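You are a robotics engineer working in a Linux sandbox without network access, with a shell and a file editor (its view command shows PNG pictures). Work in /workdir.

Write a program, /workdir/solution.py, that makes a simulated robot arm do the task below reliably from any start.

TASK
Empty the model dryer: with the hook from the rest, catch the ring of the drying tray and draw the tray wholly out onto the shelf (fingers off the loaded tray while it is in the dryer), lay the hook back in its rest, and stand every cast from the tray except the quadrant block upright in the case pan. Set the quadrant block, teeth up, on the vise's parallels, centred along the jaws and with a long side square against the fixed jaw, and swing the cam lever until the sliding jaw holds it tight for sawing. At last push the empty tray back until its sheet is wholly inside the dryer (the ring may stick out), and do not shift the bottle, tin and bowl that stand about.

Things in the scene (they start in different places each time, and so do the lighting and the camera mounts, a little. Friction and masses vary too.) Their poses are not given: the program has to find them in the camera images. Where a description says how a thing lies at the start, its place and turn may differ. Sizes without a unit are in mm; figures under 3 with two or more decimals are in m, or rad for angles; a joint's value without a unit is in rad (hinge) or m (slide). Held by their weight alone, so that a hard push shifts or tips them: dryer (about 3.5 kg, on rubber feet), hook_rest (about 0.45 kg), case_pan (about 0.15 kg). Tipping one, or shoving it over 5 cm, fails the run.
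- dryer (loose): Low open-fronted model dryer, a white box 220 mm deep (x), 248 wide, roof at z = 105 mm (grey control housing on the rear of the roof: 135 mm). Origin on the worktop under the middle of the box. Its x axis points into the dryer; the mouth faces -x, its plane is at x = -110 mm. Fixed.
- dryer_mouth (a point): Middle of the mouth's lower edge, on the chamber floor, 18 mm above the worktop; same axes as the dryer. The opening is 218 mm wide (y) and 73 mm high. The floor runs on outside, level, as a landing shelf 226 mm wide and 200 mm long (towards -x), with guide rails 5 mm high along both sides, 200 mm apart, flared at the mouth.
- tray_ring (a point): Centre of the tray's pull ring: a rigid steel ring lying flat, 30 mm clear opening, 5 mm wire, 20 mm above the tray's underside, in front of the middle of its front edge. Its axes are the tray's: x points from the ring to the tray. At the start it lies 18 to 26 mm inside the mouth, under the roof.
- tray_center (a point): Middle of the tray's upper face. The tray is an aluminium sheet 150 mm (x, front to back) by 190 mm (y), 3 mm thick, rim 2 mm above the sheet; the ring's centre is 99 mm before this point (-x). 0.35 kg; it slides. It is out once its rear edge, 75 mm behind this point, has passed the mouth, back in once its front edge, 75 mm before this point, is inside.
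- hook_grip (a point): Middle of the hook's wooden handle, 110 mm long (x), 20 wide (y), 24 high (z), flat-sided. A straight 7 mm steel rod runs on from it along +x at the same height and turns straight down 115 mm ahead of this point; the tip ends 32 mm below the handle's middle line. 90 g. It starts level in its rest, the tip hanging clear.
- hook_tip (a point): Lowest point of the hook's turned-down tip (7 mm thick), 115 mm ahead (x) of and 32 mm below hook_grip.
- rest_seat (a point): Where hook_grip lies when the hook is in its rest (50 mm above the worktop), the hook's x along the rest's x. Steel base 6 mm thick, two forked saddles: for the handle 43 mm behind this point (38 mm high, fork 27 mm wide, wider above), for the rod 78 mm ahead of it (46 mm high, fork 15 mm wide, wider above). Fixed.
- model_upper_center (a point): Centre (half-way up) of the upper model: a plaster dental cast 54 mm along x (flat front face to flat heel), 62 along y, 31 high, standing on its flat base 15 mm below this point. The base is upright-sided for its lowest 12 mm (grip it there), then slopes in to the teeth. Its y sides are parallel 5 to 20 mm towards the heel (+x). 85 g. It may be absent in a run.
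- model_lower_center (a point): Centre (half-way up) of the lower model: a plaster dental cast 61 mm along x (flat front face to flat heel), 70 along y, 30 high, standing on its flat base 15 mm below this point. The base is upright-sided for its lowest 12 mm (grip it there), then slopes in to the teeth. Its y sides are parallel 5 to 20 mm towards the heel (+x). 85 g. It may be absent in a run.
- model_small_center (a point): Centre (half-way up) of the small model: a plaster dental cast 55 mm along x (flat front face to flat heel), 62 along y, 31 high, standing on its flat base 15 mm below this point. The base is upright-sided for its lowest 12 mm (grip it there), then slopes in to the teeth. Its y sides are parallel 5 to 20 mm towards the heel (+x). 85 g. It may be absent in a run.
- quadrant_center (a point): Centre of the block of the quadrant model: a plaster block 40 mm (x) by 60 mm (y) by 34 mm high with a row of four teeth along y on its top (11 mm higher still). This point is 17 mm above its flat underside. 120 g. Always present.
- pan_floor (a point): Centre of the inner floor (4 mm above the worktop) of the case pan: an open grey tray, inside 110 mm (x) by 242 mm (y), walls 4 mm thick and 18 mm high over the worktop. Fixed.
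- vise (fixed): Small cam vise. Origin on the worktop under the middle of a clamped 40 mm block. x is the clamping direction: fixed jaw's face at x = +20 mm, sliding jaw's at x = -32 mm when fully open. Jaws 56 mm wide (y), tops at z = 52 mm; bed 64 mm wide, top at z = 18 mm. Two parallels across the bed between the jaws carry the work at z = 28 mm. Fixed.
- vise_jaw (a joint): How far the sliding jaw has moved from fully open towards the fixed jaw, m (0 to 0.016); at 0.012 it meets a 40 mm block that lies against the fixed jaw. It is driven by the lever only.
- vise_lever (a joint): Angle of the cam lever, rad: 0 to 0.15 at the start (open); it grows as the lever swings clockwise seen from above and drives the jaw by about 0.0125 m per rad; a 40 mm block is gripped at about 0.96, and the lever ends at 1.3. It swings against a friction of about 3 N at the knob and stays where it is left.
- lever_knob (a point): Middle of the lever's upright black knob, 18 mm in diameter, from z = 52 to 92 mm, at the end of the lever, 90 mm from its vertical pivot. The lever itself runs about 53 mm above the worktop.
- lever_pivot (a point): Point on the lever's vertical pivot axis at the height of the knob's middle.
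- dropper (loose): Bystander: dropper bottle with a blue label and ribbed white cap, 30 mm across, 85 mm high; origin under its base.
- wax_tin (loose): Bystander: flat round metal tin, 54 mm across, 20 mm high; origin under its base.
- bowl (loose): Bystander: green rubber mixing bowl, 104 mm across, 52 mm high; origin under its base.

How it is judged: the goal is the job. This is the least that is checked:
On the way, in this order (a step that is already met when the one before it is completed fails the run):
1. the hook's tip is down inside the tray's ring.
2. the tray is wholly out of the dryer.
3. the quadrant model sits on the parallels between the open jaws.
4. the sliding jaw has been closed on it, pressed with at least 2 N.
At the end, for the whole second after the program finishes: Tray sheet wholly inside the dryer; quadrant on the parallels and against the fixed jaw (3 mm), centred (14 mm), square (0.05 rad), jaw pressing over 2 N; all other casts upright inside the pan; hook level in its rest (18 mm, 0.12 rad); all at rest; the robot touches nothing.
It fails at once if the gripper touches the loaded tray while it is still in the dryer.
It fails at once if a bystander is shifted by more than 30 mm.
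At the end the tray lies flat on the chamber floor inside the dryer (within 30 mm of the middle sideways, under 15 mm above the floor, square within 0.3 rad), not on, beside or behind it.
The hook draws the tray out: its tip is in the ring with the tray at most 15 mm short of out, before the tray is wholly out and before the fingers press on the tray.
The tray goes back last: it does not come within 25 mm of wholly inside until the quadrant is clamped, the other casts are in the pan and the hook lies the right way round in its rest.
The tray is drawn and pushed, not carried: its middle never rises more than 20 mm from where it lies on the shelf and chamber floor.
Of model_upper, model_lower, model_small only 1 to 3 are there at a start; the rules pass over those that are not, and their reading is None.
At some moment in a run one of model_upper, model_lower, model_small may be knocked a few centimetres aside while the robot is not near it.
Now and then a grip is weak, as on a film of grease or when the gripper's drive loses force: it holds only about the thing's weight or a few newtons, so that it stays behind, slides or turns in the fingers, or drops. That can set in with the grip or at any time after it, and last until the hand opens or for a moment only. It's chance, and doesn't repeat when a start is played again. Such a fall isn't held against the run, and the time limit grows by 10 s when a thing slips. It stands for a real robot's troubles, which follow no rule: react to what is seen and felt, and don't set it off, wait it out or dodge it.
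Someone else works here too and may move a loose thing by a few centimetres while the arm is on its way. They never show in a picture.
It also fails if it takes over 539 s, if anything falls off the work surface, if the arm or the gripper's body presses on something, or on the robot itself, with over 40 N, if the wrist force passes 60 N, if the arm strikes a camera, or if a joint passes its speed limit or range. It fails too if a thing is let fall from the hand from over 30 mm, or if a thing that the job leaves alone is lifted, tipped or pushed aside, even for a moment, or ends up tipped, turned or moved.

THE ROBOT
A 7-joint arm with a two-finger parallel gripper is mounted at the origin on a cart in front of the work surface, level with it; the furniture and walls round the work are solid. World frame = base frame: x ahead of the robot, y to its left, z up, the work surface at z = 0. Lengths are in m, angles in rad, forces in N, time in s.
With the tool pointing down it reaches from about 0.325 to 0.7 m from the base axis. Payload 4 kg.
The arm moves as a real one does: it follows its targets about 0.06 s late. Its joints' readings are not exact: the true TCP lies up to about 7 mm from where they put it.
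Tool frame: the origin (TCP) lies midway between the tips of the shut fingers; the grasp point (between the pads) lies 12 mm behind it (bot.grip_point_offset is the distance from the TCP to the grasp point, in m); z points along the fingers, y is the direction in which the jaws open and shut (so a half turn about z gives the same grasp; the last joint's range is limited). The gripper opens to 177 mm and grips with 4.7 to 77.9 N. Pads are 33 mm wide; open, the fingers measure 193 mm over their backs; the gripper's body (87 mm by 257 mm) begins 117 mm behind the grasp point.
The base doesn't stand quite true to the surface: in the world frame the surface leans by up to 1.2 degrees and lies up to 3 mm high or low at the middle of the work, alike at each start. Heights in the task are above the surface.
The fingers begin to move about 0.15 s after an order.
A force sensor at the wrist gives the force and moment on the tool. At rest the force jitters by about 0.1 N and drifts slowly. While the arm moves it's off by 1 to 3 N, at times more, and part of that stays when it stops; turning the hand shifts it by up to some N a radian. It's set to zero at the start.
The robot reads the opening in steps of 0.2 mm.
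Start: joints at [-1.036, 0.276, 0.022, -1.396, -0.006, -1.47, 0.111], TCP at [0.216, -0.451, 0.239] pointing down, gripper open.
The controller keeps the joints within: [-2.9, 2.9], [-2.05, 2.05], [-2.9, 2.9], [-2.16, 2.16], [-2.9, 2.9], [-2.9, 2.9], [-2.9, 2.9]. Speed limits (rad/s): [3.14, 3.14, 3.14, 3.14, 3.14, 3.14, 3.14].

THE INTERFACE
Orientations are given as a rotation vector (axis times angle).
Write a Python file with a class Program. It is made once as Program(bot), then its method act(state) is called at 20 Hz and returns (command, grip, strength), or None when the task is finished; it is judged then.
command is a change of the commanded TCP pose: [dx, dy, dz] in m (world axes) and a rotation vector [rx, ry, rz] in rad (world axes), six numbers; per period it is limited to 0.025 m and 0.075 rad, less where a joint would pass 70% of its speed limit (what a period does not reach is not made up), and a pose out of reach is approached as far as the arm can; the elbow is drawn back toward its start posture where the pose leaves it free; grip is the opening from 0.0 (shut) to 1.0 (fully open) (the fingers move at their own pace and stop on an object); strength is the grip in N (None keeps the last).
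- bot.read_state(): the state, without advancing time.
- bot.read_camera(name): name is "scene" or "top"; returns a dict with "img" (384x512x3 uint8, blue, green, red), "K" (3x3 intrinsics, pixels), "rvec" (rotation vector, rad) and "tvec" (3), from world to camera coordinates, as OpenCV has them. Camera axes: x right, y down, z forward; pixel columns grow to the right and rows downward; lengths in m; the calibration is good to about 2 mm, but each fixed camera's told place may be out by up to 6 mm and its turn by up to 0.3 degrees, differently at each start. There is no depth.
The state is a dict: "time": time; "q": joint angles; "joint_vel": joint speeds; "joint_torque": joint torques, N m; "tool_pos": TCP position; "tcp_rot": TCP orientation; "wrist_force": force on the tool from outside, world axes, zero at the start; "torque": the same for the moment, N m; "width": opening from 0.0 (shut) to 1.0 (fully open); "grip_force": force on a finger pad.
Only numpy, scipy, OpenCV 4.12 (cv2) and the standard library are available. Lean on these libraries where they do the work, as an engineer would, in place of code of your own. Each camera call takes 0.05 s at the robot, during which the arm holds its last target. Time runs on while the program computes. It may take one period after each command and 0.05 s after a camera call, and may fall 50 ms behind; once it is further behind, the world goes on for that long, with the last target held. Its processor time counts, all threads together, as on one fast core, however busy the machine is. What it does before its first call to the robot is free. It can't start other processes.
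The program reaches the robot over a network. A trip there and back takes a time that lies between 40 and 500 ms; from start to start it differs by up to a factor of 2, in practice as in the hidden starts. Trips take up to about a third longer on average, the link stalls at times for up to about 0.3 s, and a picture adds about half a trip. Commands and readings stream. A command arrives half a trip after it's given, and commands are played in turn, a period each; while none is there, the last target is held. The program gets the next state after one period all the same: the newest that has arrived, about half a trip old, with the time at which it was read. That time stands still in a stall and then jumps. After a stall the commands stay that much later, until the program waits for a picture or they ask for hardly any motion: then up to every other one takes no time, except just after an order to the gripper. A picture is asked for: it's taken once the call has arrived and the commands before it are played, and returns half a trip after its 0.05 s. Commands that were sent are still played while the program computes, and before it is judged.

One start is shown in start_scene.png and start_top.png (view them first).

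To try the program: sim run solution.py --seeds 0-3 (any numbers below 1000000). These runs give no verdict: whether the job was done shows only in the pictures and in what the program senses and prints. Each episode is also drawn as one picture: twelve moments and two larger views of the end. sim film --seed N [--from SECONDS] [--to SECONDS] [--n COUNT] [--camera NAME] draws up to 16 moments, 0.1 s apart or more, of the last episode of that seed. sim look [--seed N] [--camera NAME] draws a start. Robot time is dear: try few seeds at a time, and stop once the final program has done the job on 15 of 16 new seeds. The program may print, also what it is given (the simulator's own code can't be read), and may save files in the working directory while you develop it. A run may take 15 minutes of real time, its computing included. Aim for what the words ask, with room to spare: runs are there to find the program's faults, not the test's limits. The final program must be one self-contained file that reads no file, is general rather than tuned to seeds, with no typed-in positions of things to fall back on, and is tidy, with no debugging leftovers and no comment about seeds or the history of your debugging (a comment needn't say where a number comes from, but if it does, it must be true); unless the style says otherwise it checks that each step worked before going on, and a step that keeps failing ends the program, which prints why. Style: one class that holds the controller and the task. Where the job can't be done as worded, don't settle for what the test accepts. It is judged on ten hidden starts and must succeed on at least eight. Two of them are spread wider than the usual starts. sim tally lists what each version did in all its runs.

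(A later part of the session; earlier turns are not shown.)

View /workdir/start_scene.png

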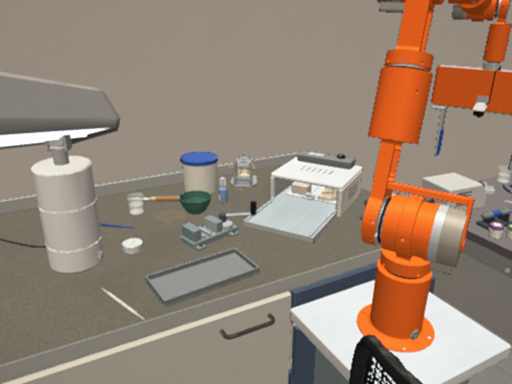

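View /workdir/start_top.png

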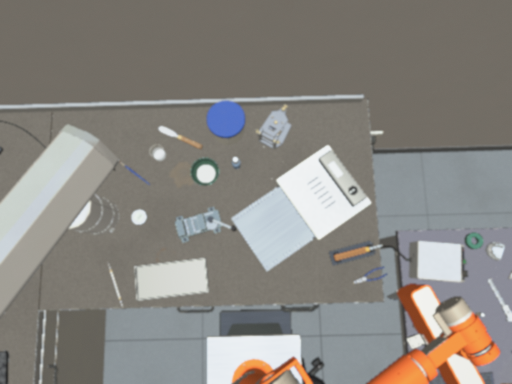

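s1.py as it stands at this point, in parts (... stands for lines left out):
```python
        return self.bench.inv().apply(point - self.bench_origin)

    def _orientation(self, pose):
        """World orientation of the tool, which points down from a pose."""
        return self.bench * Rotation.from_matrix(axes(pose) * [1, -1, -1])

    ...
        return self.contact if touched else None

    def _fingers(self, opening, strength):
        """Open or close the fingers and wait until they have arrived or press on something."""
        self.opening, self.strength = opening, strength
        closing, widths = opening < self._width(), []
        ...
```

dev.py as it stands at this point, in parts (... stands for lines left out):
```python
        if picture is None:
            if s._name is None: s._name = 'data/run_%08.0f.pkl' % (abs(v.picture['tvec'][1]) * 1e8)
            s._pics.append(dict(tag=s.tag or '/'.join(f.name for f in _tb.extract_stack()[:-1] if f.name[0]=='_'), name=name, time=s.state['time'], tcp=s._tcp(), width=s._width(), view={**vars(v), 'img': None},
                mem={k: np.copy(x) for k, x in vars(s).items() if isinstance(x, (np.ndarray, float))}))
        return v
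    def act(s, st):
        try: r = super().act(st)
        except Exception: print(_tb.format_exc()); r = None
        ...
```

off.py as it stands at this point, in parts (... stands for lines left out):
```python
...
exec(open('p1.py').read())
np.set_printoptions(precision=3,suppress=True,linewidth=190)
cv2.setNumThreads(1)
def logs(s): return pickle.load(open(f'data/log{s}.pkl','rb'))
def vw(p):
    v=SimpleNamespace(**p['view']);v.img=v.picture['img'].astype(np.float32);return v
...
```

```bash
cd /workdir; python3 - <<'E'
s=open('p1.py').read()
s='''"""Empty the model dryer, clamp the quadrant block in the vise and push the tray back.

Things are found by fitting small solid models to the pictures. Touching the dryer and the vise once gives the lean of
the worktop and ties the cameras to the arm. Every step is followed by a look, and is redone if it did not work.
Poses are in m and rad; sizes, offsets and heights are in mm.
"""
from collections import deque
from itertools import product
'''+s
s=s.replace('''HOOK = (box(-55, 55, -10, 10, -12, 12, "wood") + box(55, 67, -7, 7, -7, 7, "brass")
        + box(67, 116''','''HOOK = (box(-54, 54, -9.5, 9.5, -11.5, 11.5, "wood") + box(54, 67, -7, 7, -7, 7, "brass")
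        + box(67, 116''')
s=s.replace('''def gap(a, b):''','''def inside(pose, point, x0, x1, half_width):
    x, y, _ = local(pose, point).T
    return bool(np.all((x0 <= x) & (x <= x1) & (np.abs(y) <= half_width)))


def agree(a, b, distance, angle):
    return gap(a, b) < distance and abs(wrap(a[3] - b[3])) < angle


def facing(pose, yaw):
    """The pose, or the same grasp half a turn round, whichever is nearer to `yaw`."""
    return np.r_[pose[:3], yaw + wrap(pose[3] - yaw, np.pi), pose[4]]


def bearing(pose):
    return np.arctan2(pose[1], pose[0])


def gap(a, b):''')
s=s.replace('''def hand_model(width):''','''def rim(piece):
    """Points along a piece's outline, in the bench frame."""
    corners = SHAPES[piece.shape].outline
    points = np.linspace(corners, np.roll(corners, 1, 0), 16).reshape(-1, 2)
    return piece.pose[:3] + points @ axes(piece.pose)[:, :2].T * MM


def piece_model(piece):
    return [(corners, normal, (id(piece), paint)) for corners, normal, paint in placed(SHAPES[piece.shape].faces, piece.pose)]


def hand_model(width):''')
a=s.index('def fit(');b=s.index('def edge_field')
s=s[:a]+'''def fit(views, model, p, steps, context=(), margin=3, rounds=12):
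    """Robust Gauss-Newton fit of model(p) to the views; `context` is drawn too but stays put.

    Gives p, the colours, and as quality the share of the contrast round the model that it explains."""
    p, steps = np.array(p, float), np.array(steps, float)
    for _ in range(rounds):
        parts = [c for c in (compare(view, model, p, steps, context, margin) for view in views) if c]
        if not parts:
            return SimpleNamespace(p=p, quality=0.0, colours={})
        normal = sum(np.einsum("ipc,jpc,p->ij", c.slopes, c.slopes, c.weight) for c in parts)
        pull = sum(np.einsum("ipc,pc,p->i", c.slopes, c.misfit, c.weight) for c in parts)
        move = np.linalg.solve(normal + 50 * np.eye(len(p)), pull)
        p += np.clip(move, -3, 3) * steps
        if np.abs(move).max() < 0.1:
            break
    quality = 1 - sum(np.abs(c.misfit).sum() for c in parts) / sum(np.abs(c.spread).sum() for c in parts)
    return SimpleNamespace(p=p, quality=quality, colours=parts[0].colours)


def best_fit(views, model, starts, steps, context=(), margin=3):
    """Try a few rounds from each start and finish the best."""
    if len(starts) > 1:
        starts = [max((fit(views, model, p, steps, context, margin, 4) for p in starts), key=lambda f: f.quality).p]
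    return fit(views, model, starts[0], steps, context, margin, 15)


def misfit_of(view, faces, context=()):
    return compare(view, lambda _: faces, np.zeros(0), [], context, 1)


'''+s[b:]
a=s.index('def locate(')
s=s[:a]+'''def locate(view, faces, z, near=None, base=0.0, context=()):
    """Find a model with edges about z mm high that stands at `base` mm: close to the pose `near`, or anywhere."""
    if near is None:
        starts = search(view, faces, base + z, WORK_AREA, WORK_RADIUS, np.arange(0, 2 * np.pi, 0.1), 4)
    else:
        starts = [near[[0, 1, 3]]] + search(view, faces, base + z, near, 0.07, near[3] + np.linspace(-0.5, 0.5, 11), 1)
    found = best_fit([view], lambda p: placed(faces, flat(p, base)), starts, [1.5 * MM, 1.5 * MM, 0.015], context)
    found.pose = flat([*found.p[:2], wrap(found.p[2])], base)
    return found


def strongest_blob(view, residue, centre, reach, shapes, cell=0.003):
    """Where a plaster shape best explains a picture of what the known things leave unexplained.

    Gives the contrast there and an (x, y, yaw) for each shape."""
    half = 16
    size = fft.next_fast_len(2 * (int(reach / cell) + half) + 1, real=True)
    x, y, image = plan_view(view, residue, centre[2] / MM + 20, centre, size, cell)
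    spectrum = fft.rfft2(np.moveaxis(image, 2, 0))
    gains, yaws = np.zeros((2, len(shapes), size, size))
    for name, gain, best_yaw in zip(shapes, gains, yaws):
        for yaw in np.arange(0, np.pi if name == "quadrant" else 2 * np.pi, np.pi / 12):
            plan = np.moveaxis(plan_of(SHAPES[name].faces, half, cell, yaw), 2, 0)
            plan /= np.sqrt((plan ** 2).sum((1, 2), keepdims=True))
            sums = fft.irfft2(spectrum * fft.rfft2(plan, x.shape).conj()[:, None], x.shape)
            explained = np.roll((sums ** 2).sum((0, 1)), (half, half), (0, 1))
            best_yaw[explained > gain] = yaw
            np.maximum(gain, explained, out=gain)
    gains *= np.hypot(x - centre[0], y - centre[1]) < reach
    peak = gains.max(0).argmax()
    close = np.hypot(x - x.flat[peak], y - y.flat[peak]) < 0.012
    spots = [(gain * close).argmax() for gain in gains]
    starts = {name: [x.flat[i], y.flat[i], yaw.flat[i]] for name, i, yaw in zip(shapes, spots, yaws)}
    return np.sqrt(gains.max() * cell ** 2 / 0.05 ** 2), starts

'''
s=s.replace('FINE = 3 ','WORK_AREA, WORK_RADIUS = np.array([0.5, 0.0, 0.0]), 0.47     # a disc that covers the arm\'s reach over the bench\nFINE = 3 ')
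open('p1.py','w').write(s)
E
cat > p2.py <<'E'

# ---------------------------------------------------------------- the program

OPENING = 177                   # of the fully open hand
PAD, FINGER = 16.5, 10          # half a pad's width; a finger's thickness near its tip
CARRY = 115                     # things are carried this high, above the dryer's roof and the lever's knob
PARK = np.array([0.20, -0.42, 0.20, -1.12, 0.0])     # the hand is out of both cameras' way here
HOOK_IN_HAND = np.array([-20.0, 11.5, 0.0])          # x, z and pitch of the hook when held near its balance point
TIP_OVER_RING, TIP_IN_RING, RING_PLAY = 48, 27, 11.5


class Program:
    """The job is a generator that yields one motion command per period."""

    def __init__(self, bot):
        self.bot = bot
        self.state = bot.read_state()
        self.forces = deque(maxlen=4)
        self.bench, self.bench_origin = Rotation.identity(), np.zeros(3)
        self.camera_shift = {"top": np.zeros(3), "scene": np.zeros(3)}
        self.target = self._tcp()
        self.opening, self.strength = OPENING, 10.0
        self.contact = None                             # world position of the latest touch
        self.top = self.scene = self.bare_bench = None  # views from the parked arm: the latest two, and the first
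        self.dryer = self.vise = self.pan = self.rest = self.hook = self.tray = None
        self.lever = 0.0
        self.in_hand = HOOK_IN_HAND
        self.pieces, self.piece_count = [], 0
        self.steps = self._job()

    def act(self, state):
        self.state = state
        self.forces.append(self.bench.inv().apply(state["wrist_force"]))
        try:
            command = next(self.steps)
        except StopIteration:
            print(f"Done after {state['time']:.0f} s.")
            return None
        except RuntimeError as error:
            print(f"Stopped after {state['time']:.0f} s: {error}.")
            return None
        return command, self.opening / OPENING, self.strength

    def _job(self):
        yield from self._wake()
        yield from self._calibrate()
        yield from self._draw_tray()
        yield from self._return_hook()
        yield from self._unload_tray()
        yield from self._push_tray_in()

    def _note(self, text):
        print(f"{self.state['time']:.0f} s: {text}")

    # ------------------------------------------------------------ sensing

    def _to_bench(self, point):
        return self.bench.inv().apply(point - self.bench_origin)

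    def _orientation(self, pose):
        """World orientation of the tool, which points down from a pose."""
        return self.bench * Rotation.from_matrix(axes(pose) * [1, -1, -1])

    def _tcp(self):
        ahead = (self.bench.inv() * Rotation.from_rotvec(self.state["tcp_rot"])).apply([1, 0, 0])
        position = self._to_bench(self.state["tool_pos"])
        return np.r_[position, bearing(position) + wrap(bearing(ahead) - bearing(position)), -np.arcsin(ahead[2])]

    def _width(self):
        return self.state["width"] * OPENING

    def _view(self, name, picture=None):
        picture = picture or self.bot.read_camera(name)
        rot = Rotation.from_rotvec(picture["rvec"])
        eye = self._to_bench(-rot.inv().apply(picture["tvec"])) + self.camera_shift[name]
        R = (rot * self.bench).as_matrix()
        return SimpleNamespace(img=picture["img"].astype(np.float32), K=picture["K"], R=R, t=-R @ eye, eye=eye,
                               blur={"top": 0.9, "scene": 0.7}[name], picture=picture)

    # ------------------------------------------------------------ motion

    def _command(self, pose):
        turn = self._orientation(pose) * self._orientation(self.target).inv()
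        command = np.r_[self.bench.apply(pose[:3] - self.target[:3]), turn.as_rotvec()]
        self.target = np.array(pose)
        return command

    def _wait(self, seconds):
        for _ in range(round(seconds / PERIOD)):
            yield np.zeros(6)

    def _adopt_pose(self):
        """Take the pose in which the arm has come to rest for the commanded one, and level the hand's y axis."""
        self.target = self._tcp()
        roll = self._orientation(self.target) * Rotation.from_rotvec(self.state["tcp_rot"]).inv()
        yield np.r_[0.0, 0.0, 0.0, roll.as_rotvec()]

    def _wake(self):
        """The arm takes up the controller's own target only with the first motion."""
        yield from self._glide(offset(self.target, z=1))
        yield from self._wait(2.0)
        yield from self._adopt_pose()

    def _glide(self, pose, speed=0.2, arc=False):
        """Move smoothly to a pose, in a line or in an arc round the base, without waiting for the arm."""
        start, end = self.target.copy(), np.array(pose)
        length = np.linalg.norm(end[:3] - start[:3]) * (1.15 if arc else 1)
        duration = max(length / speed, np.abs(end[3:] - start[3:]).max() / 0.85, np.sqrt(3 * length), 0.2)
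        if arc:
            for p in (start, end):
                p[:2] = np.hypot(p[0], p[1]), bearing(p)
        for u in np.linspace(0, 1, int(duration / PERIOD) + 2)[1:]:
            p = start + (end - start) * u * u * (3 - 2 * u)
            if arc:
                p[:2] = p[0] * np.cos(p[1]), p[0] * np.sin(p[1])
            yield self._command(p)

    def _settle(self):
        """Wait until the arm is at its target; make up for motion that the controller has dropped."""
        for _ in range(3):
            for tick in range(70):
                miss = self._tcp() - self.target
                slack = 1 if tick < 40 else 2.5
                if tick > 2 and np.linalg.norm(miss[:3]) < slack * MM and np.abs(miss[3:]).max() < 0.01 * slack:
                    yield from self._wait(0.25)
                    return
                yield np.zeros(6)
            if np.linalg.norm(self.forces[-1]) > 8:
                raise RuntimeError("the hand is blocked")
            goal = self.target
            yield from self._adopt_pose()
            yield from self._glide(goal)
        raise RuntimeError("a pose is out of reach")

    def _move(self, pose, speed=0.2):
        yield from self._glide(pose, speed)
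        yield from self._settle()

    def _rise(self, height=CARRY):
        if self.target[2] < (height - 1) * MM:
            yield from self._glide(at_height(self.target, height), 0.12)

    def _travel(self, pose, height=CARRY, speed=0.27):
        """Rise to `height`, swing over to a pose and go down to it."""
        yield from self._rise(height)
        yield from self._glide(at_height(pose, max(height, pose[2] / MM)), speed, arc=True)
        if pose[2] < (height - 0.1) * MM:
            yield from self._glide(pose)
        yield from self._settle()

    def _creep(self, *poses, limit=3.0, lead=5.0):
        """Feel along a path until the force against the motion passes `limit` N. Gives whether it did.

        The target never leads the measured pose by more than `lead` mm, which bounds the force of the yielding arm
        however late the readings are."""
        corners = np.array([self.target, *poses])
        marks = np.r_[0, np.cumsum(np.linalg.norm(np.diff(corners[:, :3], axis=0), axis=1) / MM + 1e-6)]
        way = np.linspace(0, marks[-1], int(marks[-1] / 0.1) + 2)
        path = np.column_stack([np.interp(way, marks, column) for column in corners.T])
        heading = np.gradient(path[:, :3], way, axis=0) / MM
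        bias, sent, waited = np.mean(self.forces, 0), 0.0, 0
        while waited < 50:
            here = np.linalg.norm(path[:, :3] - self._tcp()[:3], axis=1).argmin()
            if (bias - self.forces[-1]) @ heading[here] > limit:
                self.contact = self.state["tool_pos"].copy()
                yield self._command(path[max(here - 5, 0)])
                return True
            if sent >= way[-1] and way[here] > way[-1] - 0.7:
                break
            advance = np.clip(min(way[here] + lead, way[-1]) - sent, 0, lead * PERIOD / 0.6)
            sent, waited = sent + advance + 1e-9, waited + 1 if advance < 0.01 else 0
            yield self._command(path[min(np.searchsorted(way, sent), len(way) - 1)])
        return False

    def _touch(self, x=0.0, y=0.0, z=0.0):
        """Feel along (x, y, z) in the hand's frame and back off. Gives the world point of contact, or None."""
        touched = yield from self._creep(offset(self.target, x, y, z), lead=4.0 if z else 6.0)
        yield from self._glide(offset(self.target, *(-5 * np.sign([x, y, z]))))
        return self.contact if touched else None

    def _fingers(self, opening, strength):
        """Open or close the fingers and wait until they have arrived or press on something."""
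        closing, widths = opening < self._width(), []
        self.opening, self.strength = opening, strength
        for _ in range(50):
            yield np.zeros(6)
            widths.append(self._width())
            pressing = closing and self.state["grip_force"] > 0.7 * strength and np.ptp(widths[-4:]) < 0.3
            if len(widths) > 4 and (pressing or abs(widths[-1] - opening) < 1.5):
                break

    def _enter_vise(self, pose, speed=0.27):
        """Come to a pose over the vise's jaws low and from the lever's side, which keeps the hand under the lamp."""
        gate = pose + np.r_[axes(self.vise)[:, 0] * -50 * MM, 0, 0]
        yield from self._rise()
        yield from self._glide(at_height(gate, pose[2] / MM + 42), speed, arc=True)
        yield from self._glide(gate, 0.1)
        yield from self._move(pose, 0.1)

    def _leave_vise(self):
        yield from self._glide(at_height(self.target, 72), 0.1)
        yield from self._glide(self.target + np.r_[axes(self.vise)[:, 0] * -50 * MM, 0, 0])

    # ------------------------------------------------------------ finding things

    def _find(self, name, view, faces, z, near=None, context=(), least=0.55):
        """Pose of a thing on the worktop. The earlier pose is kept if the thing has not moved."""
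        found = locate(view, faces, z, near, context=context)
        if near is not None and agree(found.pose, near, 2.5, 0.02) and found.quality > 0.3:
            return near
        if near is not None and found.quality < least:
            found = max(found, locate(view, faces, z, context=context), key=lambda f: f.quality)
        if found.quality < (least if near is None else 0.35):
            raise RuntimeError(f"the {name} cannot be found")
        if near is not None:
            self._note(f"the {name} has moved by {gap(found.pose, near):.0f} mm")
        return found.pose

    def _fit_vise(self, view):
        found = best_fit([view], lambda p: vise_model(flat(p), p[3]),
                         [[*self.vise[[0, 1, 3]], angle] for angle in (0.0, 0.15)], [1.5 * MM, 1.5 * MM, 0.02, 0.02])
        self.vise, self.lever = flat(found.p), found.p[3]

    def _look(self):
        """Park the arm, take both pictures and find the dryer again."""
        if not np.allclose(self.target, PARK):
            yield from self._travel(PARK)
        self.top, self.scene = self._view("top"), self._view("scene")
        self.dryer = self._find("dryer", self.top, DRYER, 60, self.dryer)

    def _find_tray(self, view, places):
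        """Pose of the tray, whose centre is sought at these places along the dryer's x; None if no holes show."""
        dryer = placed(DRYER, self.dryer)
        floor = placed(box(-310, 100, -100, 100, SHELF, SHELF + 0.1, "shelf"), self.dryer)

        def model(p):
            return placed(TRAY, offset(self.dryer, p[0], p[1], SHELF, p[2]))

        def cost(x):
            return np.log1p((misfit_of(view, floor + model([x, 0, 0]), dryer).misfit ** 2).mean(1) / 36).sum()

        found = fit([view], model, [min(places, key=cost), 0, 0], [1.5, 1.5, 0.015], dryer, 2)
        sheet, hole = (found.colours.get((paint, "top"), np.zeros(3)).mean() for paint in ("tray", "hole"))
        return offset(self.dryer, *found.p[:2], SHELF, found.p[2]) if hole < 0.85 * sheet else None

    def _find_drawn_tray(self, view):
        places = np.arange(-235, -95, 7.0) if self.tray is None else local(self.dryer, self.tray)[0] + np.arange(-35, 36, 7)
        self.tray = self._find_tray(view, places)

    def _tray_is_out(self):
        return self.tray is not None and local(self.dryer, self.tray)[0] + 75 < MOUTH - 6

    def _ground(self, point):
        """Height of what a thing at this point stands on."""
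        grounds = ((self.dryer, -310, 110, 113, SHELF), (self.pan, -55, 55, 121, PAN_FLOOR),
                   (self.tray, -75, 75, 95, SHEET), (self.vise, -32, 20, 32, PARALLELS))
        return max([z for pose, *bounds, z in grounds if pose is not None and inside(pose, point, *bounds)], default=0)

    def _unmoved(self, faces):
        """Whether things still look to the scene camera as they did when the arm was parked."""
        view, paints = self._view("scene"), {}
        win = window(view, faces, 2)
        hand = placed(hand_model(self._width()) + box(-42, 42, -42, 42, -18, 50, "load"), self.target)
        area = (soften(view, draw(view, faces, win, paints)[0] > 0) > 0.3)
        area &= soften(view, draw(view, hand, win, paints)[0] > 0) < 0.01
        now, before = (v.img[win[1]:win[3], win[0]:win[2]] for v in (view, self.scene))
        arm = (now[..., 2] > 2.5 * now[..., 0]) | (before[..., 2] > 2.5 * before[..., 0])
        area &= cv2.dilate(arm.astype(np.uint8), np.ones((5, 5))) == 0
        changed = np.abs(now - before).mean(2)[area] > 15
        return changed.sum() <= 0.12 * area.sum()

    # ------------------------------------------------------------ calibration

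    def _calibrate(self):
        for _ in range(3):
            self.top = self._view("top")
            self.dryer = self._find("dryer", self.top, DRYER, 60)
            self.vise = self._find("vise", self.top, vise_model(np.zeros(5), 0.07), 30)
            self._fit_vise(self.top)
            touches = yield from self._touch_fixtures()
            if touches:
                yield from self._apply_touches(touches)
            touched = self.dryer
            yield from self._look()
            if touches and agree(self.dryer, touched, 2.5, 0.02):
                break
            self._note("the dryer was not felt where it is seen; touching it again")
        else:
            raise RuntimeError("touch and sight do not agree on the dryer and the vise")
        across = self.scene.R[:2]
        loaded = DRYER + placed(TRAY, flat([(RING_AT_START + RING_TO_CENTRE) * MM, 0, 0], SHELF))
        shift = fit([self.scene], lambda p: placed(loaded, self.dryer + np.r_[p @ across, 0, 0]), [0, 0],
                    [2 * MM, 2 * MM], margin=2, rounds=25).p
        self.camera_shift["scene"] = -shift @ across
        self.bare_bench = self.top
        self.pan = self._find("case pan", self.top, PAN, 10)
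        self.rest = self._find("hook rest", self.top, REST + placed(HOOK, flat([0, 0, 0], SEAT)), 40)

    def _touch_fixtures(self):
        """Touch the shelf, its rails, the dryer's front, a parallel and the fixed jaw. Gives None if one is missed."""
        self.opening, self.strength = 0, 10.0
        touches = SimpleNamespace(worktop=[], rails=[])
        for side in (-1, 1):
            yield from self._travel(offset(self.dryer, -180, 74 * side, SHELF + 12), 130 if side < 0 else 0)
            shelf = yield from self._touch(z=-24)
            if shelf is None:
                return None
            yield from self._move(offset(self.target, z=-3.5))
            rail = yield from self._touch(y=35 * side)
            if rail is None:
                return None
            yield from self._glide(offset(self.target, z=12))
            touches.worktop.append(shelf - UP * SHELF * MM)
            touches.rails.append(rail)
        left, right = (local(self.dryer, self._to_bench(rail))[1] for rail in touches.rails)
        if abs(right - left - 184) > 5:
            return None
        yield from self._move(offset(self.dryer, -147, 117 + (left + right) / 2, 40))
        touches.front = yield from self._touch(x=38)
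        if touches.front is None:
            return None
        yield from self._glide(offset(self.target, x=-15))
        vise = self.vise + np.r_[self._sight_error(touches), 0, 0]
        yield from self._enter_vise(facing(offset(vise, -6, 0, 68), bearing(vise) - np.pi / 2))
        parallel = yield from self._touch(z=-52)
        touches.jaw = None
        if parallel is not None and self._to_bench(parallel)[2] < (PARALLELS + 14) * MM:
            yield from self._settle()
            touches.jaw = yield from self._touch(x=20 * np.sign(np.cos(self.target[3] - vise[3])))
            touches.worktop.append(parallel - UP * PARALLELS * MM)
        yield from self._leave_vise()
        return None if touches.jaw is None else touches

    def _sight_error(self, touches):
        """From where the dryer is seen to where it is felt."""
        x = local(self.dryer, self._to_bench(touches.front))[0] + PAD - MOUTH
        y = np.mean([local(self.dryer, self._to_bench(rail))[1] for rail in touches.rails])
        return axes(self.dryer) @ [x, y, 0] * MM

    def _apply_touches(self, touches):
        """Lay the bench frame on the touched worktop, and shift the top camera so that sight agrees with touch."""
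        a, b, c = touches.worktop
        normal = np.cross(b - a, c - a)
        normal /= normal[2]
        position, orientation = self.bench.apply(self.target[:3]) + self.bench_origin, self._orientation(self.target)
        self.bench, self.bench_origin = Rotation.align_vectors([normal], [UP])[0], UP * (normal @ a)
        self.target[:3] = self._to_bench(position)
        yield np.r_[0.0, 0.0, 0.0, (self._orientation(self.target) * orientation.inv()).as_rotvec()]
        top = self._view("top", self.top.picture)
        self.dryer = locate(top, DRYER, 60, self.dryer).pose
        self._fit_vise(top)
        error = self._sight_error(touches)
        self.camera_shift["top"] = self.camera_shift["top"] + error
        self.dryer[:3] += error
        self.vise[:3] += error
        self.vise = offset(self.vise, local(self.vise, self._to_bench(touches.jaw))[0] + PAD - 20)

    # ------------------------------------------------------------ the hook

    def _hand_for_hook(self, hook):
        return offset(offset(hook, pitch=-self.in_hand[2]), -self.in_hand[0], 0, -self.in_hand[1])

    def _hand_for_tip(self, tip):
        return self._hand_for_hook(offset(tip, -115, 0, 32))

    def _tip(self):
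        """Pose of the held hook's tip."""
        return offset(offset(self.target, self.in_hand[0], 0, self.in_hand[1], pitch=self.in_hand[2]), 115, 0, -32)

    def _holds_hook(self):
        return 17 < self._width() < 22.5

    def _find_hook(self):
        """Find the hook and its rest in the latest look. Gives whether the hook lies in the rest."""
        def is_hook(found):
            blue, _, red = found.colours.get(("wood", "top"), np.zeros(3))
            return found.quality > 0.55 and red > blue + 40

        others = placed(DRYER, self.dryer) + placed(PAN, self.pan)
        found = locate(self.top, HOOK, 5, self.rest, SEAT, others + placed(REST, self.rest))
        if not is_hook(found):
            found = locate(self.top, HOOK, 5, None, 40, others)
        if not is_hook(found):
            raise RuntimeError("the hook cannot be found")
        self.rest = self._find("hook rest", self.top, REST, 10, self.rest, others + placed(HOOK, found.pose))
        x, y, _ = local(self.rest, found.pose)
        seated = abs(x) < 11 and abs(y) < 6 and abs(wrap(found.pose[3] - self.rest[3])) < 0.08
        if seated:
            z, pitch = SEAT, 0.0
        else:
            heel, nose = self._ground(offset(found.pose, -55)) + 12, self._ground(offset(found.pose, 115)) + 32
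            z, pitch = heel + (nose - heel) * 55 / 170, (heel - nose) / 170
        lying = placed(HOOK, np.array([0, 0, 0, 0, pitch]))
        self.hook = locate(self.top, lying, 5, found.pose, z, others + placed(REST, self.rest)).pose + [0, 0, 0, 0, pitch]
        return seated

    def _grasp_hook(self):
        """Pick the hook up from where it was last found and see how it sits in the fingers."""
        self.in_hand = HOOK_IN_HAND
        grasp = self._hand_for_hook(self.hook)
        grasp[3] = bearing(grasp) + wrap(grasp[3] - bearing(grasp))
        self.opening, self.strength = 46, 10.0
        yield from self._travel(at_height(grasp, grasp[2] / MM + 32), 130)
        blocked = yield from self._creep(grasp, lead=6)
        if blocked and self.target[2] > grasp[2] + 12 * MM:
            return
        yield from self._fingers(0, 8)
        if 22.5 < self._width() < 27:
            yield from self._fingers(46, 10)
            raise RuntimeError("the hook lies on its side, and this hand cannot turn it over")
        if self._holds_hook():
            yield from self._fingers(0, 60)
            yield from self._lift_hook()

    def _lift_hook(self):
        """Lift the hook, out of the ring and the mouth if need be, and show it sideways to the scene camera."""
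        tip = self._tip()
        if inside(self.dryer, tip, MOUTH - 25, 110, 109) and tip[2] < 0.09:
            tip = at_height(tip, TIP_OVER_RING) * [1, 1, 1, 1, 0]
            yield from self._move(self._hand_for_tip(tip), 0.03)
            back = axes(self.dryer)[:, 0] * (MOUTH - 27 - local(self.dryer, tip)[0]) * MM
            yield from self._glide(self._hand_for_tip(tip + np.r_[back, 0, 0]), 0.05)
        spot = offset(self.dryer, -230, 0, CARRY + 32)
        spot[3] = bearing(spot - np.r_[self.scene.eye, 0, 0]) - 1.2
        yield from self._travel(self._hand_for_hook(spot), CARRY + 21, 0.2)
        if self._holds_hook():
            seen = self._see_hook_in_hand(product((-10, 0, 20), (0,), (-0.25, 0, 0.25, 0.55)))
            if np.any(np.abs(seen - self.in_hand) > [7, 4, 0.05]):
                self._note("the hook has shifted in the fingers")
                self.in_hand = seen

    def _see_hook_in_hand(self, changes):
        """The hook's x, z and pitch in the hand, sought from these changes of the present values."""
        hand = self._tcp()
        context = placed(hand_model(20), hand) + placed(DRYER, self.dryer)
        return best_fit([self._view("scene")], lambda p: placed(HOOK, offset(hand, p[0], 0, p[1], pitch=p[2])),
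                        [self.in_hand + change for change in changes], [2, 1.5, 0.03], context, 2).p

    def _fetch_hook(self):
        """Have the hook in hand."""
        for _ in range(4):
            if self._holds_hook():
                return
            if self._width() < 40:
                yield from self._fingers(46, 10)
            if not np.allclose(self.target, PARK):
                self._note("the hook is not in the hand; looking for it")
                yield from self._look()
            self._find_hook()
            yield from self._grasp_hook()
        if not self._holds_hook():
            raise RuntimeError("the hook cannot be held")

    def _lay_hook_down(self):
        """Stand the hook on its tip and its handle's end, where it is, and let go."""
        tip = self._tip()
        tip = at_height(tip, self._ground(tip) + 1)
        yield from self._creep(self._hand_for_tip(tip), limit=2, lead=4)
        heel = self._ground(offset(tip, -170))
        tip[4] = (heel - tip[2] / MM - 22) / 170
        yield from self._creep(self._hand_for_tip(tip), limit=2, lead=4)
        yield from self._fingers(46, 10)

    def _plan_pull(self):
        """How far to draw the tray, and how to turn and dip the hook, so as to keep clear of the vise."""
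        lever, shut = lever_frame(self.vise, self.lever), lever_frame(self.vise, 1.05)
        things = [(offset(lever, LEVER_LENGTH), 9, 92), (lever, 10, 58), (offset(self.vise, -43), 30, 52),
                  (offset(self.vise, 32), 30, 52)] + [(offset(lever, x), 7, 56) for x in range(15, 90, 10)]
        parts = [(x, 4, 28) for x in range(-48, 1, 6)] + [(x, 11, 20) for x in range(-164, -54, 10)]
        parts += [(-103, 24, 20), (-87, 24, 20)]

        def merit(plan):
            out, yaw, pitch = plan
            end = MOUTH - out - 75 - RING_TO_CENTRE - RING_PLAY
            room = gap(offset(self.dryer, end - 25), offset(shut, LEVER_LENGTH)) - 28
            for x in np.linspace(-150, end, 12):
                tip = offset(self.dryer, x, 0, TIP_IN_RING, yaw, pitch if x < -205 else 0)
                for along, radius, underside in parts:
                    point = offset(tip, along, 0, underside)
                    room = min([room] + [gap(point, at) - radius - r for at, r, top in things if point[2] / MM < top + 4])
            return min(room, 12) - 5 * abs(yaw) - 8 * pitch + 0.15 * out

        return max(product((28, 20, 13), (0, -0.2, 0.2, -0.45, 0.45), (0, 0.25)), key=merit)

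    def _draw_tray(self):
        ring = np.array([RING_AT_START, 0.0])       # in the dryer's frame
        guesses = [(0, 0), (0, 0), (0, 9), (0, -9), (8, 0), (-8, 0)]
        for _ in range(8):
            yield from self._fetch_hook()
            top = self._view("top")
            self.dryer = self._find("dryer", top, DRYER, 60, self.dryer)
            out, yaw, pitch = self._plan_pull()
            if (yield from self._catch_ring(ring + guesses[0], yaw)):
                if not (yield from self._pull(ring[1], out, yaw, pitch)):
                    self._note("the hook slips; laying it down to grip it afresh")
                    if self._holds_hook():
                        yield from self._lay_hook_down()
                    yield from self._look()
                    self._find_drawn_tray(self.top)
                    if self._tray_is_out():
                        return
                    self._find_hook()
                    if self.tray is None:
                        ring[0] = min(ring[0], local(self.dryer, offset(self.hook, 115))[0] + 7)
                    else:
                        ring = local(self.dryer, offset(self.tray, -RING_TO_CENTRE))[:2]
                    continue
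                self._find_drawn_tray(self._view("top"))
                yield from self._glide(self.target + np.r_[axes(self.dryer)[:, 0] * 9 * MM, 0, 0], 0.03)
            yield from self._lift_hook()
            if self._tray_is_out():
                return
            self._note("the tray is not out; trying again")
            if self.tray is not None:
                ring = local(self.dryer, offset(self.tray, -RING_TO_CENTRE))[:2]
            elif self._holds_hook():
                guesses = guesses[1:] + guesses[:1]
        raise RuntimeError("the tray cannot be drawn out")

    def _catch_ring(self, ring, yaw):
        """Put the tip down into the ring at (x, y) in the dryer's frame. Gives whether it went down freely."""
        def hand(x, z):
            return self._hand_for_tip(offset(self.dryer, x, ring[1], z, yaw))

        yield from self._travel(hand(min(ring[0], MOUTH - 22), TIP_OVER_RING), CARRY + 21, 0.2)
        if not self._holds_hook() or (yield from self._creep(hand(ring[0], TIP_OVER_RING), limit=2, lead=9)):
            return False
        yield from self._settle()
        blocked = yield from self._creep(hand(ring[0], TIP_IN_RING), limit=2, lead=4)
        return not blocked or self._tip()[2] < (TIP_IN_RING + 4) * MM

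    def _pull(self, y, out, yaw, pitch):
        """Draw the tray `out` mm past the mouth in stages. Gives False as soon as the hook slips in the fingers."""
        start, end = local(self.dryer, self._tip())[0], MOUTH - out - 75 - RING_TO_CENTRE - RING_PLAY
        stops = [x for x in (-150, -205, -260) if x < start - 10] + [end]
        reference = self._see_hook_in_hand([0])
        for x in stops:
            tip = offset(self.dryer, x, y * (x > -200), TIP_IN_RING, yaw, pitch * (x < -200))
            stuck = yield from self._creep(self._hand_for_tip(tip), limit=12, lead=16)
            if not self._holds_hook():
                return False
            slip = self._see_hook_in_hand([0, (18, 0, 0), (40, 0, 0)]) - reference
            if np.any(np.abs(slip) > [9, 6, 0.12]):
                self.in_hand = self.in_hand + slip
                return False
            if stuck:
                self._note("the tray sticks")
                break
        return True

    def _return_hook(self):
        for _ in range(5):
            if self._holds_hook():
                self.rest = self._find("hook rest", self._view("top"), REST, 10, self.rest, placed(DRYER, self.dryer))
                seat = self._hand_for_hook(at_height(self.rest, SEAT))
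                yield from self._travel(at_height(seat, seat[2] / MM + 28), CARRY + 21, 0.2)
                down = yield from self._creep(at_height(seat, seat[2] / MM - 9), limit=2.5, lead=4.5)
                if self._holds_hook() and not (down and self.target[2] < seat[2] + 6 * MM):
                    self._note("the hook does not go into its rest; looking again")
                    yield from self._lift_hook()
                    continue
            yield from self._fingers(46, 10)
            yield from self._look()
            if self._find_hook():
                return
            self._note("the hook is not in its rest")
            yield from self._grasp_hook()
        raise RuntimeError("the hook cannot be laid in its rest")

    # ------------------------------------------------------------ the casts

    def _fixtures(self):
        return (placed(DRYER, self.dryer) + placed(TRAY, self.tray) + placed(PAN, self.pan)
                + vise_model(self.vise, self.lever))

    def _add_pieces(self, residue, centre, reach, shapes=tuple(SHAPES), most=4):
        """Explain a residue by plaster pieces, the plainest first."""
        view, fixtures = self.top, self._fixtures()
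        for piece in self.pieces:
            self._blank(residue, piece)
        for _ in range(8):
            contrast, starts = strongest_blob(view, residue, centre, reach, shapes)
            if contrast < 13 or len(self.pieces) >= most:
                return
            context, tries = fixtures + sum(map(piece_model, self.pieces), []), []
            for name, start in starts.items():
                z = self._ground(flat(start))
                found = fit([view], lambda p: placed(SHAPES[name].faces, flat(p, z)), start, [1.5 * MM, 1.5 * MM, 0.05],
                            context, 2)
                tries.append(SimpleNamespace(shape=name, pose=flat(found.p, z), quality=found.quality, contrast=contrast))
            piece = max(tries, key=lambda t: t.quality)
            self._blank(residue, piece)
            if piece.quality > 0.55 and all(gap(piece.pose, other.pose) > 38 for other in self.pieces):
                self.pieces.append(piece)

    def _blank(self, residue, piece):
        faces = placed(SHAPES[piece.shape].faces, piece.pose)
        outline = cv2.convexHull(np.round(project(self.top, np.vstack([f[0] for f in faces]))).astype(np.int32))
        cv2.fillConvexPoly(residue, outline, (0, 0, 0))
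        cv2.polylines(residue, [outline], True, (0, 0, 0), 2)

    def _residue(self, faces, context=()):
        """The top picture less a model, over that model."""
        left, residue = misfit_of(self.top, faces, context), np.zeros_like(self.top.img)
        residue[left.win[1]:left.win[3], left.win[0]:left.win[2]][left.area] = left.misfit
        return residue

    def _find_pieces(self, lever_seen=True):
        """Find the tray, the pan and all plaster pieces in the latest look."""
        self._find_drawn_tray(self.top)
        if not self._tray_is_out():
            raise RuntimeError("the tray is no longer out of the dryer")
        self.pan = self._find("case pan", self.top, PAN, 10, self.pan, sum(map(piece_model, self.pieces), []))
        self.pieces, vise = [], vise_model(self.vise, self.lever)
        self._add_pieces(self._residue(placed(TRAY, self.tray), placed(DRYER, self.dryer) + vise), self.tray, 0.11)
        self._add_pieces(self._residue(placed(PAN, self.pan), vise), self.pan, 0.11)
        if len(self.pieces) < self.piece_count and not self._quadrant():
            self._add_pieces(self.top.img - self.bare_bench.img, at_height(self.vise, PARALLELS), 0.015, ("quadrant",),
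                             len(self.pieces) + 1)
        if len(self.pieces) < self.piece_count:
            residue = self.top.img - self.bare_bench.img
            residue[self._residue(placed(TRAY, self.tray)).any(2)] = 0
            self._add_pieces(residue, WORK_AREA, 0.42, most=self.piece_count)
        self.piece_count = max(self.piece_count, len(self.pieces))

    def _quadrant(self):
        return max((p for p in self.pieces if p.shape == "quadrant"), key=lambda p: p.quality, default=None)

    def _in_pan(self, piece):
        return piece.shape != "quadrant" and inside(self.pan, rim(piece), -58, 58, 124)

    def _in_vise(self, piece):
        x, y, _ = local(self.vise, piece.pose)
        return (piece.shape == "quadrant" and -10 < x < 4 and abs(y) < 8
                and abs(wrap(piece.pose[3] - self.vise[3], np.pi)) < 0.15)

    def _obstacles(self, piece):
        """Points that the fingers must miss when they go down beside a piece."""
        lever = lever_frame(self.vise, self.lever)
        points = [rim(other) for other in self.pieces if other is not piece]
        points += [[offset(offset(lever, LEVER_LENGTH, yaw=a), 14)[:3] for a in np.arange(0, 6.2, 0.4)]]
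        points += [[offset(lever, x, y)[:3] for x in range(0, 90, 6) for y in (-8, 8)]]
        points += [[offset(self.dryer, MOUTH - 7, y)[:3] for y in range(-124, 125, 4)]]
        points += [[offset(self.vise, x, y)[:3] for x in (-55, -32, 20, 45) for y in range(-28, 29, 4)]]
        if piece.pose[2] < 10 * MM:
            points += [[offset(self.pan, x, y)[:3] for x in (-57, 57) for y in range(-124, 125, 4)]]
            points += [[offset(self.pan, x, y)[:3] for x in range(-56, 57, 4) for y in (-123, 123)]]
        return np.vstack(points)

    def _plan_grasp(self, piece):
        """The roomiest grasp: across a cast from front to heel or from side to side, across the quadrant's ends."""
        length, width = SHAPES[piece.shape].size
        if piece.shape == "quadrant":
            ways = [(offset(piece.pose, z=12), width, 0)]
        else:
            ways = [(offset(piece.pose, 0, y, 3.2, np.pi / 2), length, 0.2 * abs(y)) for y in (0, -3, 3, -6, 6)]
            ways += [(offset(piece.pose, x, 0, 3.2), width, 1.5) for x in (7, 2, 12)]
        obstacles, grasps = self._obstacles(piece), []
        for hand, span, drawback in ways:
            x, y, _ = local(hand, obstacles).T
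            lane = y[(np.abs(x) < PAD + 2.5) & (np.abs(y) > span / 2 - 8)]
            room = [(min(side * lane[side * lane > 0], default=99) - span / 2 - FINGER) / 2 for side in (-1, 1)]
            low, high = np.clip(room, 1.5, 7)
            grasps.append(SimpleNamespace(piece=piece, hand=facing(hand, bearing(hand) - 0.5), span=span,
                                          shift=axes(hand)[:, 1] * (high - low) / 2 * MM, opening=span + low + high,
                                          merit=min(*room, 5) - drawback))
        return max(grasps, key=lambda g: g.merit)

    def _pick(self, grasp):
        """Grasp a piece and lift it. Gives whether it is in the hand."""
        entry = grasp.hand + np.r_[grasp.shift, 0, 0]
        self.opening, self.strength = grasp.opening, 10.0
        yield from self._travel(at_height(entry, CARRY))
        if not self._unmoved(piece_model(grasp.piece)):
            self._note(f"the {grasp.piece.shape} has moved")
            return False
        yield from self._move(at_height(entry, entry[2] / MM + 32), 0.12)
        blocked = yield from self._creep(entry, lead=5.5)
        if blocked and self.target[2] > entry[2] + 4 * MM:
            self._note(f"the fingers met something beside the {grasp.piece.shape}")
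            return False
        grasp.hand[2] = self.target[2] + (1.5 * MM if blocked else 0)
        self.opening = grasp.span - 5
        yield from self._glide(grasp.hand)
        yield from self._fingers(0, 30)
        if abs(self._width() - grasp.span) < 9:
            yield from self._rise(CARRY)
            yield from self._settle()
            if self._holds(grasp):
                return True
        self._note(f"the {grasp.piece.shape} is not in the hand")
        yield from self._fingers(max(grasp.opening, self._width() + 4), 10)
        return False

    def _holds(self, grasp):
        return abs(self._width() - grasp.span) < 9

    def _set_down(self, grasp, hand):
        """Lower the held piece from a little above a hand pose until it stands, and let go."""
        yield from self._move(at_height(hand, hand[2] / MM + 24), 0.12)
        if self._holds(grasp):
            yield from self._creep(at_height(hand, hand[2] / MM - 5), limit=2.5, lead=4.5)
            yield from self._fingers(min(self._width() + 10, grasp.opening + 2), 10)
            yield from self._glide(offset(self.target, z=35), 0.05)

    def _pan_slot(self, grasp):
        """The first free place along the pan for a grasped cast, as a hand pose, or None."""
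        outline = local(grasp.hand, rim(grasp.piece))
        half, taken = np.abs(outline[:, 0]).max(), []
        for other in self.pieces:
            if other is not grasp.piece and inside(self.pan, other.pose, -85, 85, 150):
                y = local(self.pan, rim(other))[:, 1]
                taken.append((y.min(), y.max()))
        end = np.sign(np.cos(self.pan[3]))
        for room in (9, 6, 3.5):
            for y in end * np.arange(121 - room - half, room + half - 121, -1.0):
                if all(y + half + room < low or y - half - room > high for low, high in taken):
                    slot = offset(self.pan, 0, y, PAN_FLOOR + 3.2, np.pi / 2)
                    return facing(slot, np.clip(grasp.hand[3], bearing(slot) - 0.8, bearing(slot) + 0.8))
        return None

    def _move_cast(self, grasp):
        slot = self._pan_slot(grasp)
        if slot is None:
            self._note("no room in the pan; packing it anew")
            packed = [p for p in self.pieces if self._in_pan(p)]
            grasp = self._plan_grasp(min(packed, key=lambda p: gap(p.pose, self.pan)))
            slot = self._pan_slot(grasp)
        if slot is None:
            raise RuntimeError("there is no room in the pan")
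        if not (yield from self._pick(grasp)):
            return
        yield from self._travel(at_height(slot, CARRY), speed=0.18)
        watched = [f for f in placed(PAN, self.pan) if f[2][0] == "pan wall"]
        watched += sum((piece_model(p) for p in self.pieces if p is not grasp.piece and self._in_pan(p)), [])
        if self._holds(grasp) and not self._unmoved(watched):
            self._note("something has moved at the pan; putting the cast back")
            slot = grasp.hand
            yield from self._travel(at_height(slot, CARRY), speed=0.18)
        if self._holds(grasp):
            yield from self._set_down(grasp, slot)
        else:
            self._note("the cast has dropped")

    def _move_quadrant(self, grasp):
        """Lower the block between the jaws, slide it to the fixed jaw and stand it on the parallels."""
        if not (yield from self._pick(grasp)):
            return
        place = offset(self.vise, -5.5 + 6 * self.lever, 0, PARALLELS + 12)
        place = facing(place, np.clip(grasp.hand[3], bearing(place) - 0.9, bearing(place) + 0.9))
        towards_jaw = np.r_[axes(self.vise)[:, 0] * MM, 0, 0]
        yield from self._enter_vise(offset(place, z=36), 0.18)
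        for nudge in (0, -3, 3, -6, 6):
            if not self._holds(grasp):
                self._note("the quadrant has dropped")
                break
            yield from self._move(offset(place, z=33) + nudge * towards_jaw)
            blocked = yield from self._creep(offset(place, z=2.5) + nudge * towards_jaw, limit=2.5, lead=4.5)
            if not blocked or self.target[2] < place[2] + 17 * MM:
                if blocked:
                    yield from self._glide(offset(self.target, z=2.5))
                yield from self._settle()
                if (yield from self._creep(self.target + 13 * towards_jaw, limit=2, lead=4)):
                    yield from self._glide(self.target - 0.5 * towards_jaw)
                    yield from self._wait(0.8)
                yield from self._creep(offset(self.target, z=-8), limit=2.5, lead=3)
                yield from self._fingers(grasp.span + 12, 10)
                break
        else:
            self._note("the quadrant does not go between the jaws; putting it back")
            yield from self._leave_vise()
            yield from self._travel(at_height(grasp.hand, CARRY), speed=0.18)
            yield from self._set_down(grasp, grasp.hand)
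            return
        yield from self._leave_vise()

    def _swing_lever(self, goal):
        """Push the knob round with the shut fingers' back, to `goal` or until it resists. Gives whether it did."""
        sense = np.sign(goal - self.lever)
        lag = sense * 18 / LEVER_LENGTH       # the fingers' middle runs this far behind the knob's

        def hand(angle):
            return offset(lever_frame(self.vise, angle), LEVER_LENGTH, 18 * sense, 63)

        start = self.lever - lag / 2
        turn = facing(hand(start), bearing(self.vise) + 0.5 * sense)[3] - hand(start)[3]
        path = [hand(angle) + [0, 0, 0, turn, 0] for angle in np.linspace(start, goal, 25)]
        self.opening, self.strength = 0, 10.0
        yield from self._travel(at_height(path[0], 97))
        yield from self._creep(path[0], lead=7)
        yield from self._settle()
        resisted = yield from self._creep(*path[1:], limit=12, lead=11)
        self.lever = wrap(self.vise[3] + LEVER_OPEN + turn - self._tcp()[3])
        yield from self._wait(0.6)
        yield from self._move(offset(self.target, y=10 * sense * np.cos(turn)), 0.03)
        return resisted

    def _unload_tray(self):
        """Look, put right one thing that is not yet as it should be, and look again."""
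        clamped, lost = False, 0
        for _ in range(16):
            self._find_pieces()
            quadrant = self._quadrant()
            todo = [p for p in self.pieces if not self._in_pan(p) and not self._in_vise(p)]
            if quadrant is None or len(self.pieces) < max(self.piece_count, 2):
                lost += 1
                if lost > 2:
                    raise RuntimeError("a plaster piece is missing or no longer upright")
            elif self.lever > 0.3 and not (clamped and self._in_vise(quadrant)):
                self._note("the quadrant is not clamped; opening the vise")
                yield from self._swing_lever(0.05)
                clamped = False
            elif todo:
                grasp = max(map(self._plan_grasp, todo), key=lambda g: g.merit - 2 * (g.piece is quadrant))
                yield from (self._move_quadrant if grasp.piece is quadrant else self._move_cast)(grasp)
            elif not clamped:
                clamped = (yield from self._swing_lever(1.25)) and self.lever > 0.88
            elif self._find_hook():
                return
            else:
                yield from self._return_hook()
            yield from self._look()
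        raise RuntimeError("the pieces do not get to their places")

    # ------------------------------------------------------------ the empty tray

    def _push_tray_in(self):
        """Push the ring with the shut fingers' back until the sheet's front edge is well inside the mouth."""
        for _ in range(4):
            ring = local(self.dryer, offset(self.tray, -RING_TO_CENTRE))
            start, end = (facing(offset(self.dryer, x - 28.5, y, SHELF + 9, np.pi / 2), bearing(self.dryer) + 0.7)
                          for x, y in ((ring[0] - 7, ring[1]), (MOUTH + 2, ring[1] / 2)))
            self.opening, self.strength = 0, 10.0
            yield from self._travel(at_height(start, CARRY))
            if self._unmoved(placed(TRAY, self.tray)):
                yield from self._move(at_height(start, 46))
                if not (yield from self._creep(start, lead=6)):
                    yield from self._settle()
                    yield from self._creep(end, limit=10, lead=14)
                    yield from self._glide(self.target - np.r_[axes(self.dryer)[:, 0] * 15 * MM, 0, 0], 0.05)
            yield from self._look()
            self.tray = self._find_tray(self.scene, np.arange(-235, 30, 7.0))
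            if self.tray is None:
                raise RuntimeError("the tray cannot be seen")
            if local(self.dryer, self.tray)[0] - 75 > MOUTH + 10:
                return
            self._note("the tray is not in yet")
        raise RuntimeError("the tray does not go back in")
E
cat > mk.sh <<'E'
cat p1.py p2.py > solution.py; cat solution.py dev.py > run_dev.py
E
python3 - <<'E'
s=open('dev.py').read()
s=s.replace("    def act(s, st):",'''    def _find_pieces(s):
        super()._find_pieces()
        print('  t=%.0f tray' % s.state['time'], local(s.dryer, s.tray)[:2].round(1), '|', ' '.join(f"{p.shape[:4]}@{'pan' if s._in_pan(p) else 'vise' if s._in_vise(p) else 'z%.0f'%(p.pose[2]*1e3)}{local(s.pan if s._in_pan(p) else s.vise if s._in_vise(p) else s.tray, p.pose)[:2].round(0)} q{p.quality:.2f} c{p.contrast:.0f}" for p in s.pieces))
    def _see_hook_in_hand(s, ch):
        r = super()._see_hook_in_hand(ch); print('  inhand', r.round(2), end=''); return r
    def _plan_pull(s):
        r = super()._plan_pull(); print('\\n  t=%.0f plan' % s.state['time'], r); return r
    def _swing_lever(s, g):
        r = yield from super()._swing_lever(g); print('  lever', r, round(s.lever, 3)); return r
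    def _pick(s, g):
        r = yield from super()._pick(g); print('  pick', g.piece.shape, 'merit %.1f span %.1f width %.1f' % (g.merit, g.span, s._width()), r); return r
    def _find_tray(s, v, pl):
        r = super()._find_tray(v, pl)
        if v is s.scene: print('  tray end', None if r is None else (local(s.dryer, r)[:2].round(1), round(r[3] - s.dryer[3], 3)))
        return r
    def act(s, st):''')
s=s.replace("if isinstance(x, (np.ndarray, float))})","if isinstance(x, (np.ndarray, float))})")
open('dev.py','w').write(s)
E
sh mk.sh
cat > t9.py <<'E'
import pickle,time
exec(open('solution.py').read())
np.set_printoptions(precision=3,suppress=True,linewidth=190)
def logs(s): return pickle.load(open(f'data/log{s}.pkl','rb'))
def vw(p):
    v=SimpleNamespace(**p['view']);v.img=v.picture['img'].astype(np.float32);return v
for s in(0,1):
    L,P=logs(s);pr=Program(SimpleNamespace(read_state=lambda:L[0]));t=time.time()
    pr.top=pr.bare_bench=vw(P[2]);pr.dryer=pr._find('d',pr.top,DRYER,60);pr.vise=pr._find("vise", pr.top, vise_model(np.zeros(5), 0.07), 30);pr._fit_vise(pr.top)
    pr.pan=pr._find("case pan", pr.top, PAN, 10);pr.rest = pr._find("hook rest", pr.top, REST + placed(HOOK, flat([0, 0, 0], SEAT)), 40);print(time.time()-t);t=time.time()
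    print(pr._find_hook(),pr.hook,pr.rest,time.time()-t);t=time.time()
    print(pr._plan_pull(),time.time()-t);t=time.time()
    pr._find_drawn_tray(pr.top);print('inside',pr.tray)
    f=locate(vw(P[16]),REST,10,pr.rest);print('rest empty',f.pose-pr.rest,f.quality)
    pr.top=vw(P[-1]);print(pr._find_hook(),local(pr.rest,pr.hook));t=time.time();pr._find_pieces();print(time.time()-t)
    for p in pr.pieces:
        g=pr._plan_grasp(p);print(p.shape,local(pr.tray,p.pose),p.quality,p.contrast,g.merit,g.span,g.opening,g.hand,pr._pan_slot(g))
E
OMP_NUM_THREADS=1 python3 t9.py
```

```text
4.829416275024414
0 s: the hook rest has moved by 3 mm
True [ 0.386 -0.275  0.05  -1.14   0.   ] [ 0.383 -0.273  0.    -1.129  0.   ] 0.38161206245422363
(28, 0, 0) 0.5588147640228271
inside None
rest empty [-0.  0.  0.  0.  0.] 0.6657163412405616
True [ 4.391  1.439 50.   ]
2.460158586502075
narrow cast [ 36.505 -44.458   3.   ] 0.8465000761790276 78.87359444072521 5.0 54.5 68.5 [ 0.507 -0.089  0.024 -1.057  0.   ] [ 0.348  0.312  0.007 -1.418  0.   ]
wide cast [-36.408  43.857   3.   ] 0.8284395479549201 74.5229890704875 5.0 61 75.0 [ 0.546  0.019  0.024 -1.033  0.   ] [ 0.349  0.308  0.007 -1.418  0.   ]
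narrow cast [-42.895 -64.554   3.   ] 0.8224071428347945 42.43454002932045 5.0 54.5 68.5 [ 0.449 -0.031  0.024 -1.311  0.   ] [ 0.348  0.312  0.007 -1.418  0.   ]
quadrant [38.122 49.412  3.   ] 0.6556889561308468 22.335212809597312 5 60 74.0 [ 0.589 -0.042  0.033 -0.991  0.   ] [ 0.347  0.323  0.007 -1.418  0.   ]
4.524665117263794
True [ 0.396 -0.268  0.05  -1.319  0.   ] [ 0.396 -0.268  0.    -1.318  0.   ] 0.2744123935699463
(28, 0, 0) 0.5609276294708252
inside None
rest empty [-0.    -0.002  0.     0.001  0.   ] 0.7448210622676639
0 s: the hook rest has moved by 3 mm
True [-3.388 -0.184 50.   ]
3.0426199436187744
narrow cast [-44.393 -49.265   3.   ] 0.6985731028197466 86.50066271422432 5.0 54.5 68.5 [ 0.472 -0.016  0.024 -1.049  0.   ] [ 0.461  0.41   0.007 -1.595  0.   ]
wide cast [34.325 45.314  3.   ] 0.7904225663785991 86.19131046689103 5.0 61 75.0 [ 0.595 -0.025  0.024 -0.959  0.   ] [ 0.461  0.406  0.007 -1.595  0.   ]
quadrant [-37.243  43.262   3.   ] 0.669870433578189 39.80830158396612 5 60 74.0 [ 0.552  0.032  0.033 -0.866  0.   ] [ 0.461  0.421  0.007 -1.595  0.   ]
quadrant [ 13.419 -70.902   3.   ] 0.6577621361280805 19.886269446530186 -5.349809620935787 60 68.5 [ 0.488 -0.076  0.033  0.598  0.   ] [0.461 0.421 0.007 1.547 0.   ]
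```

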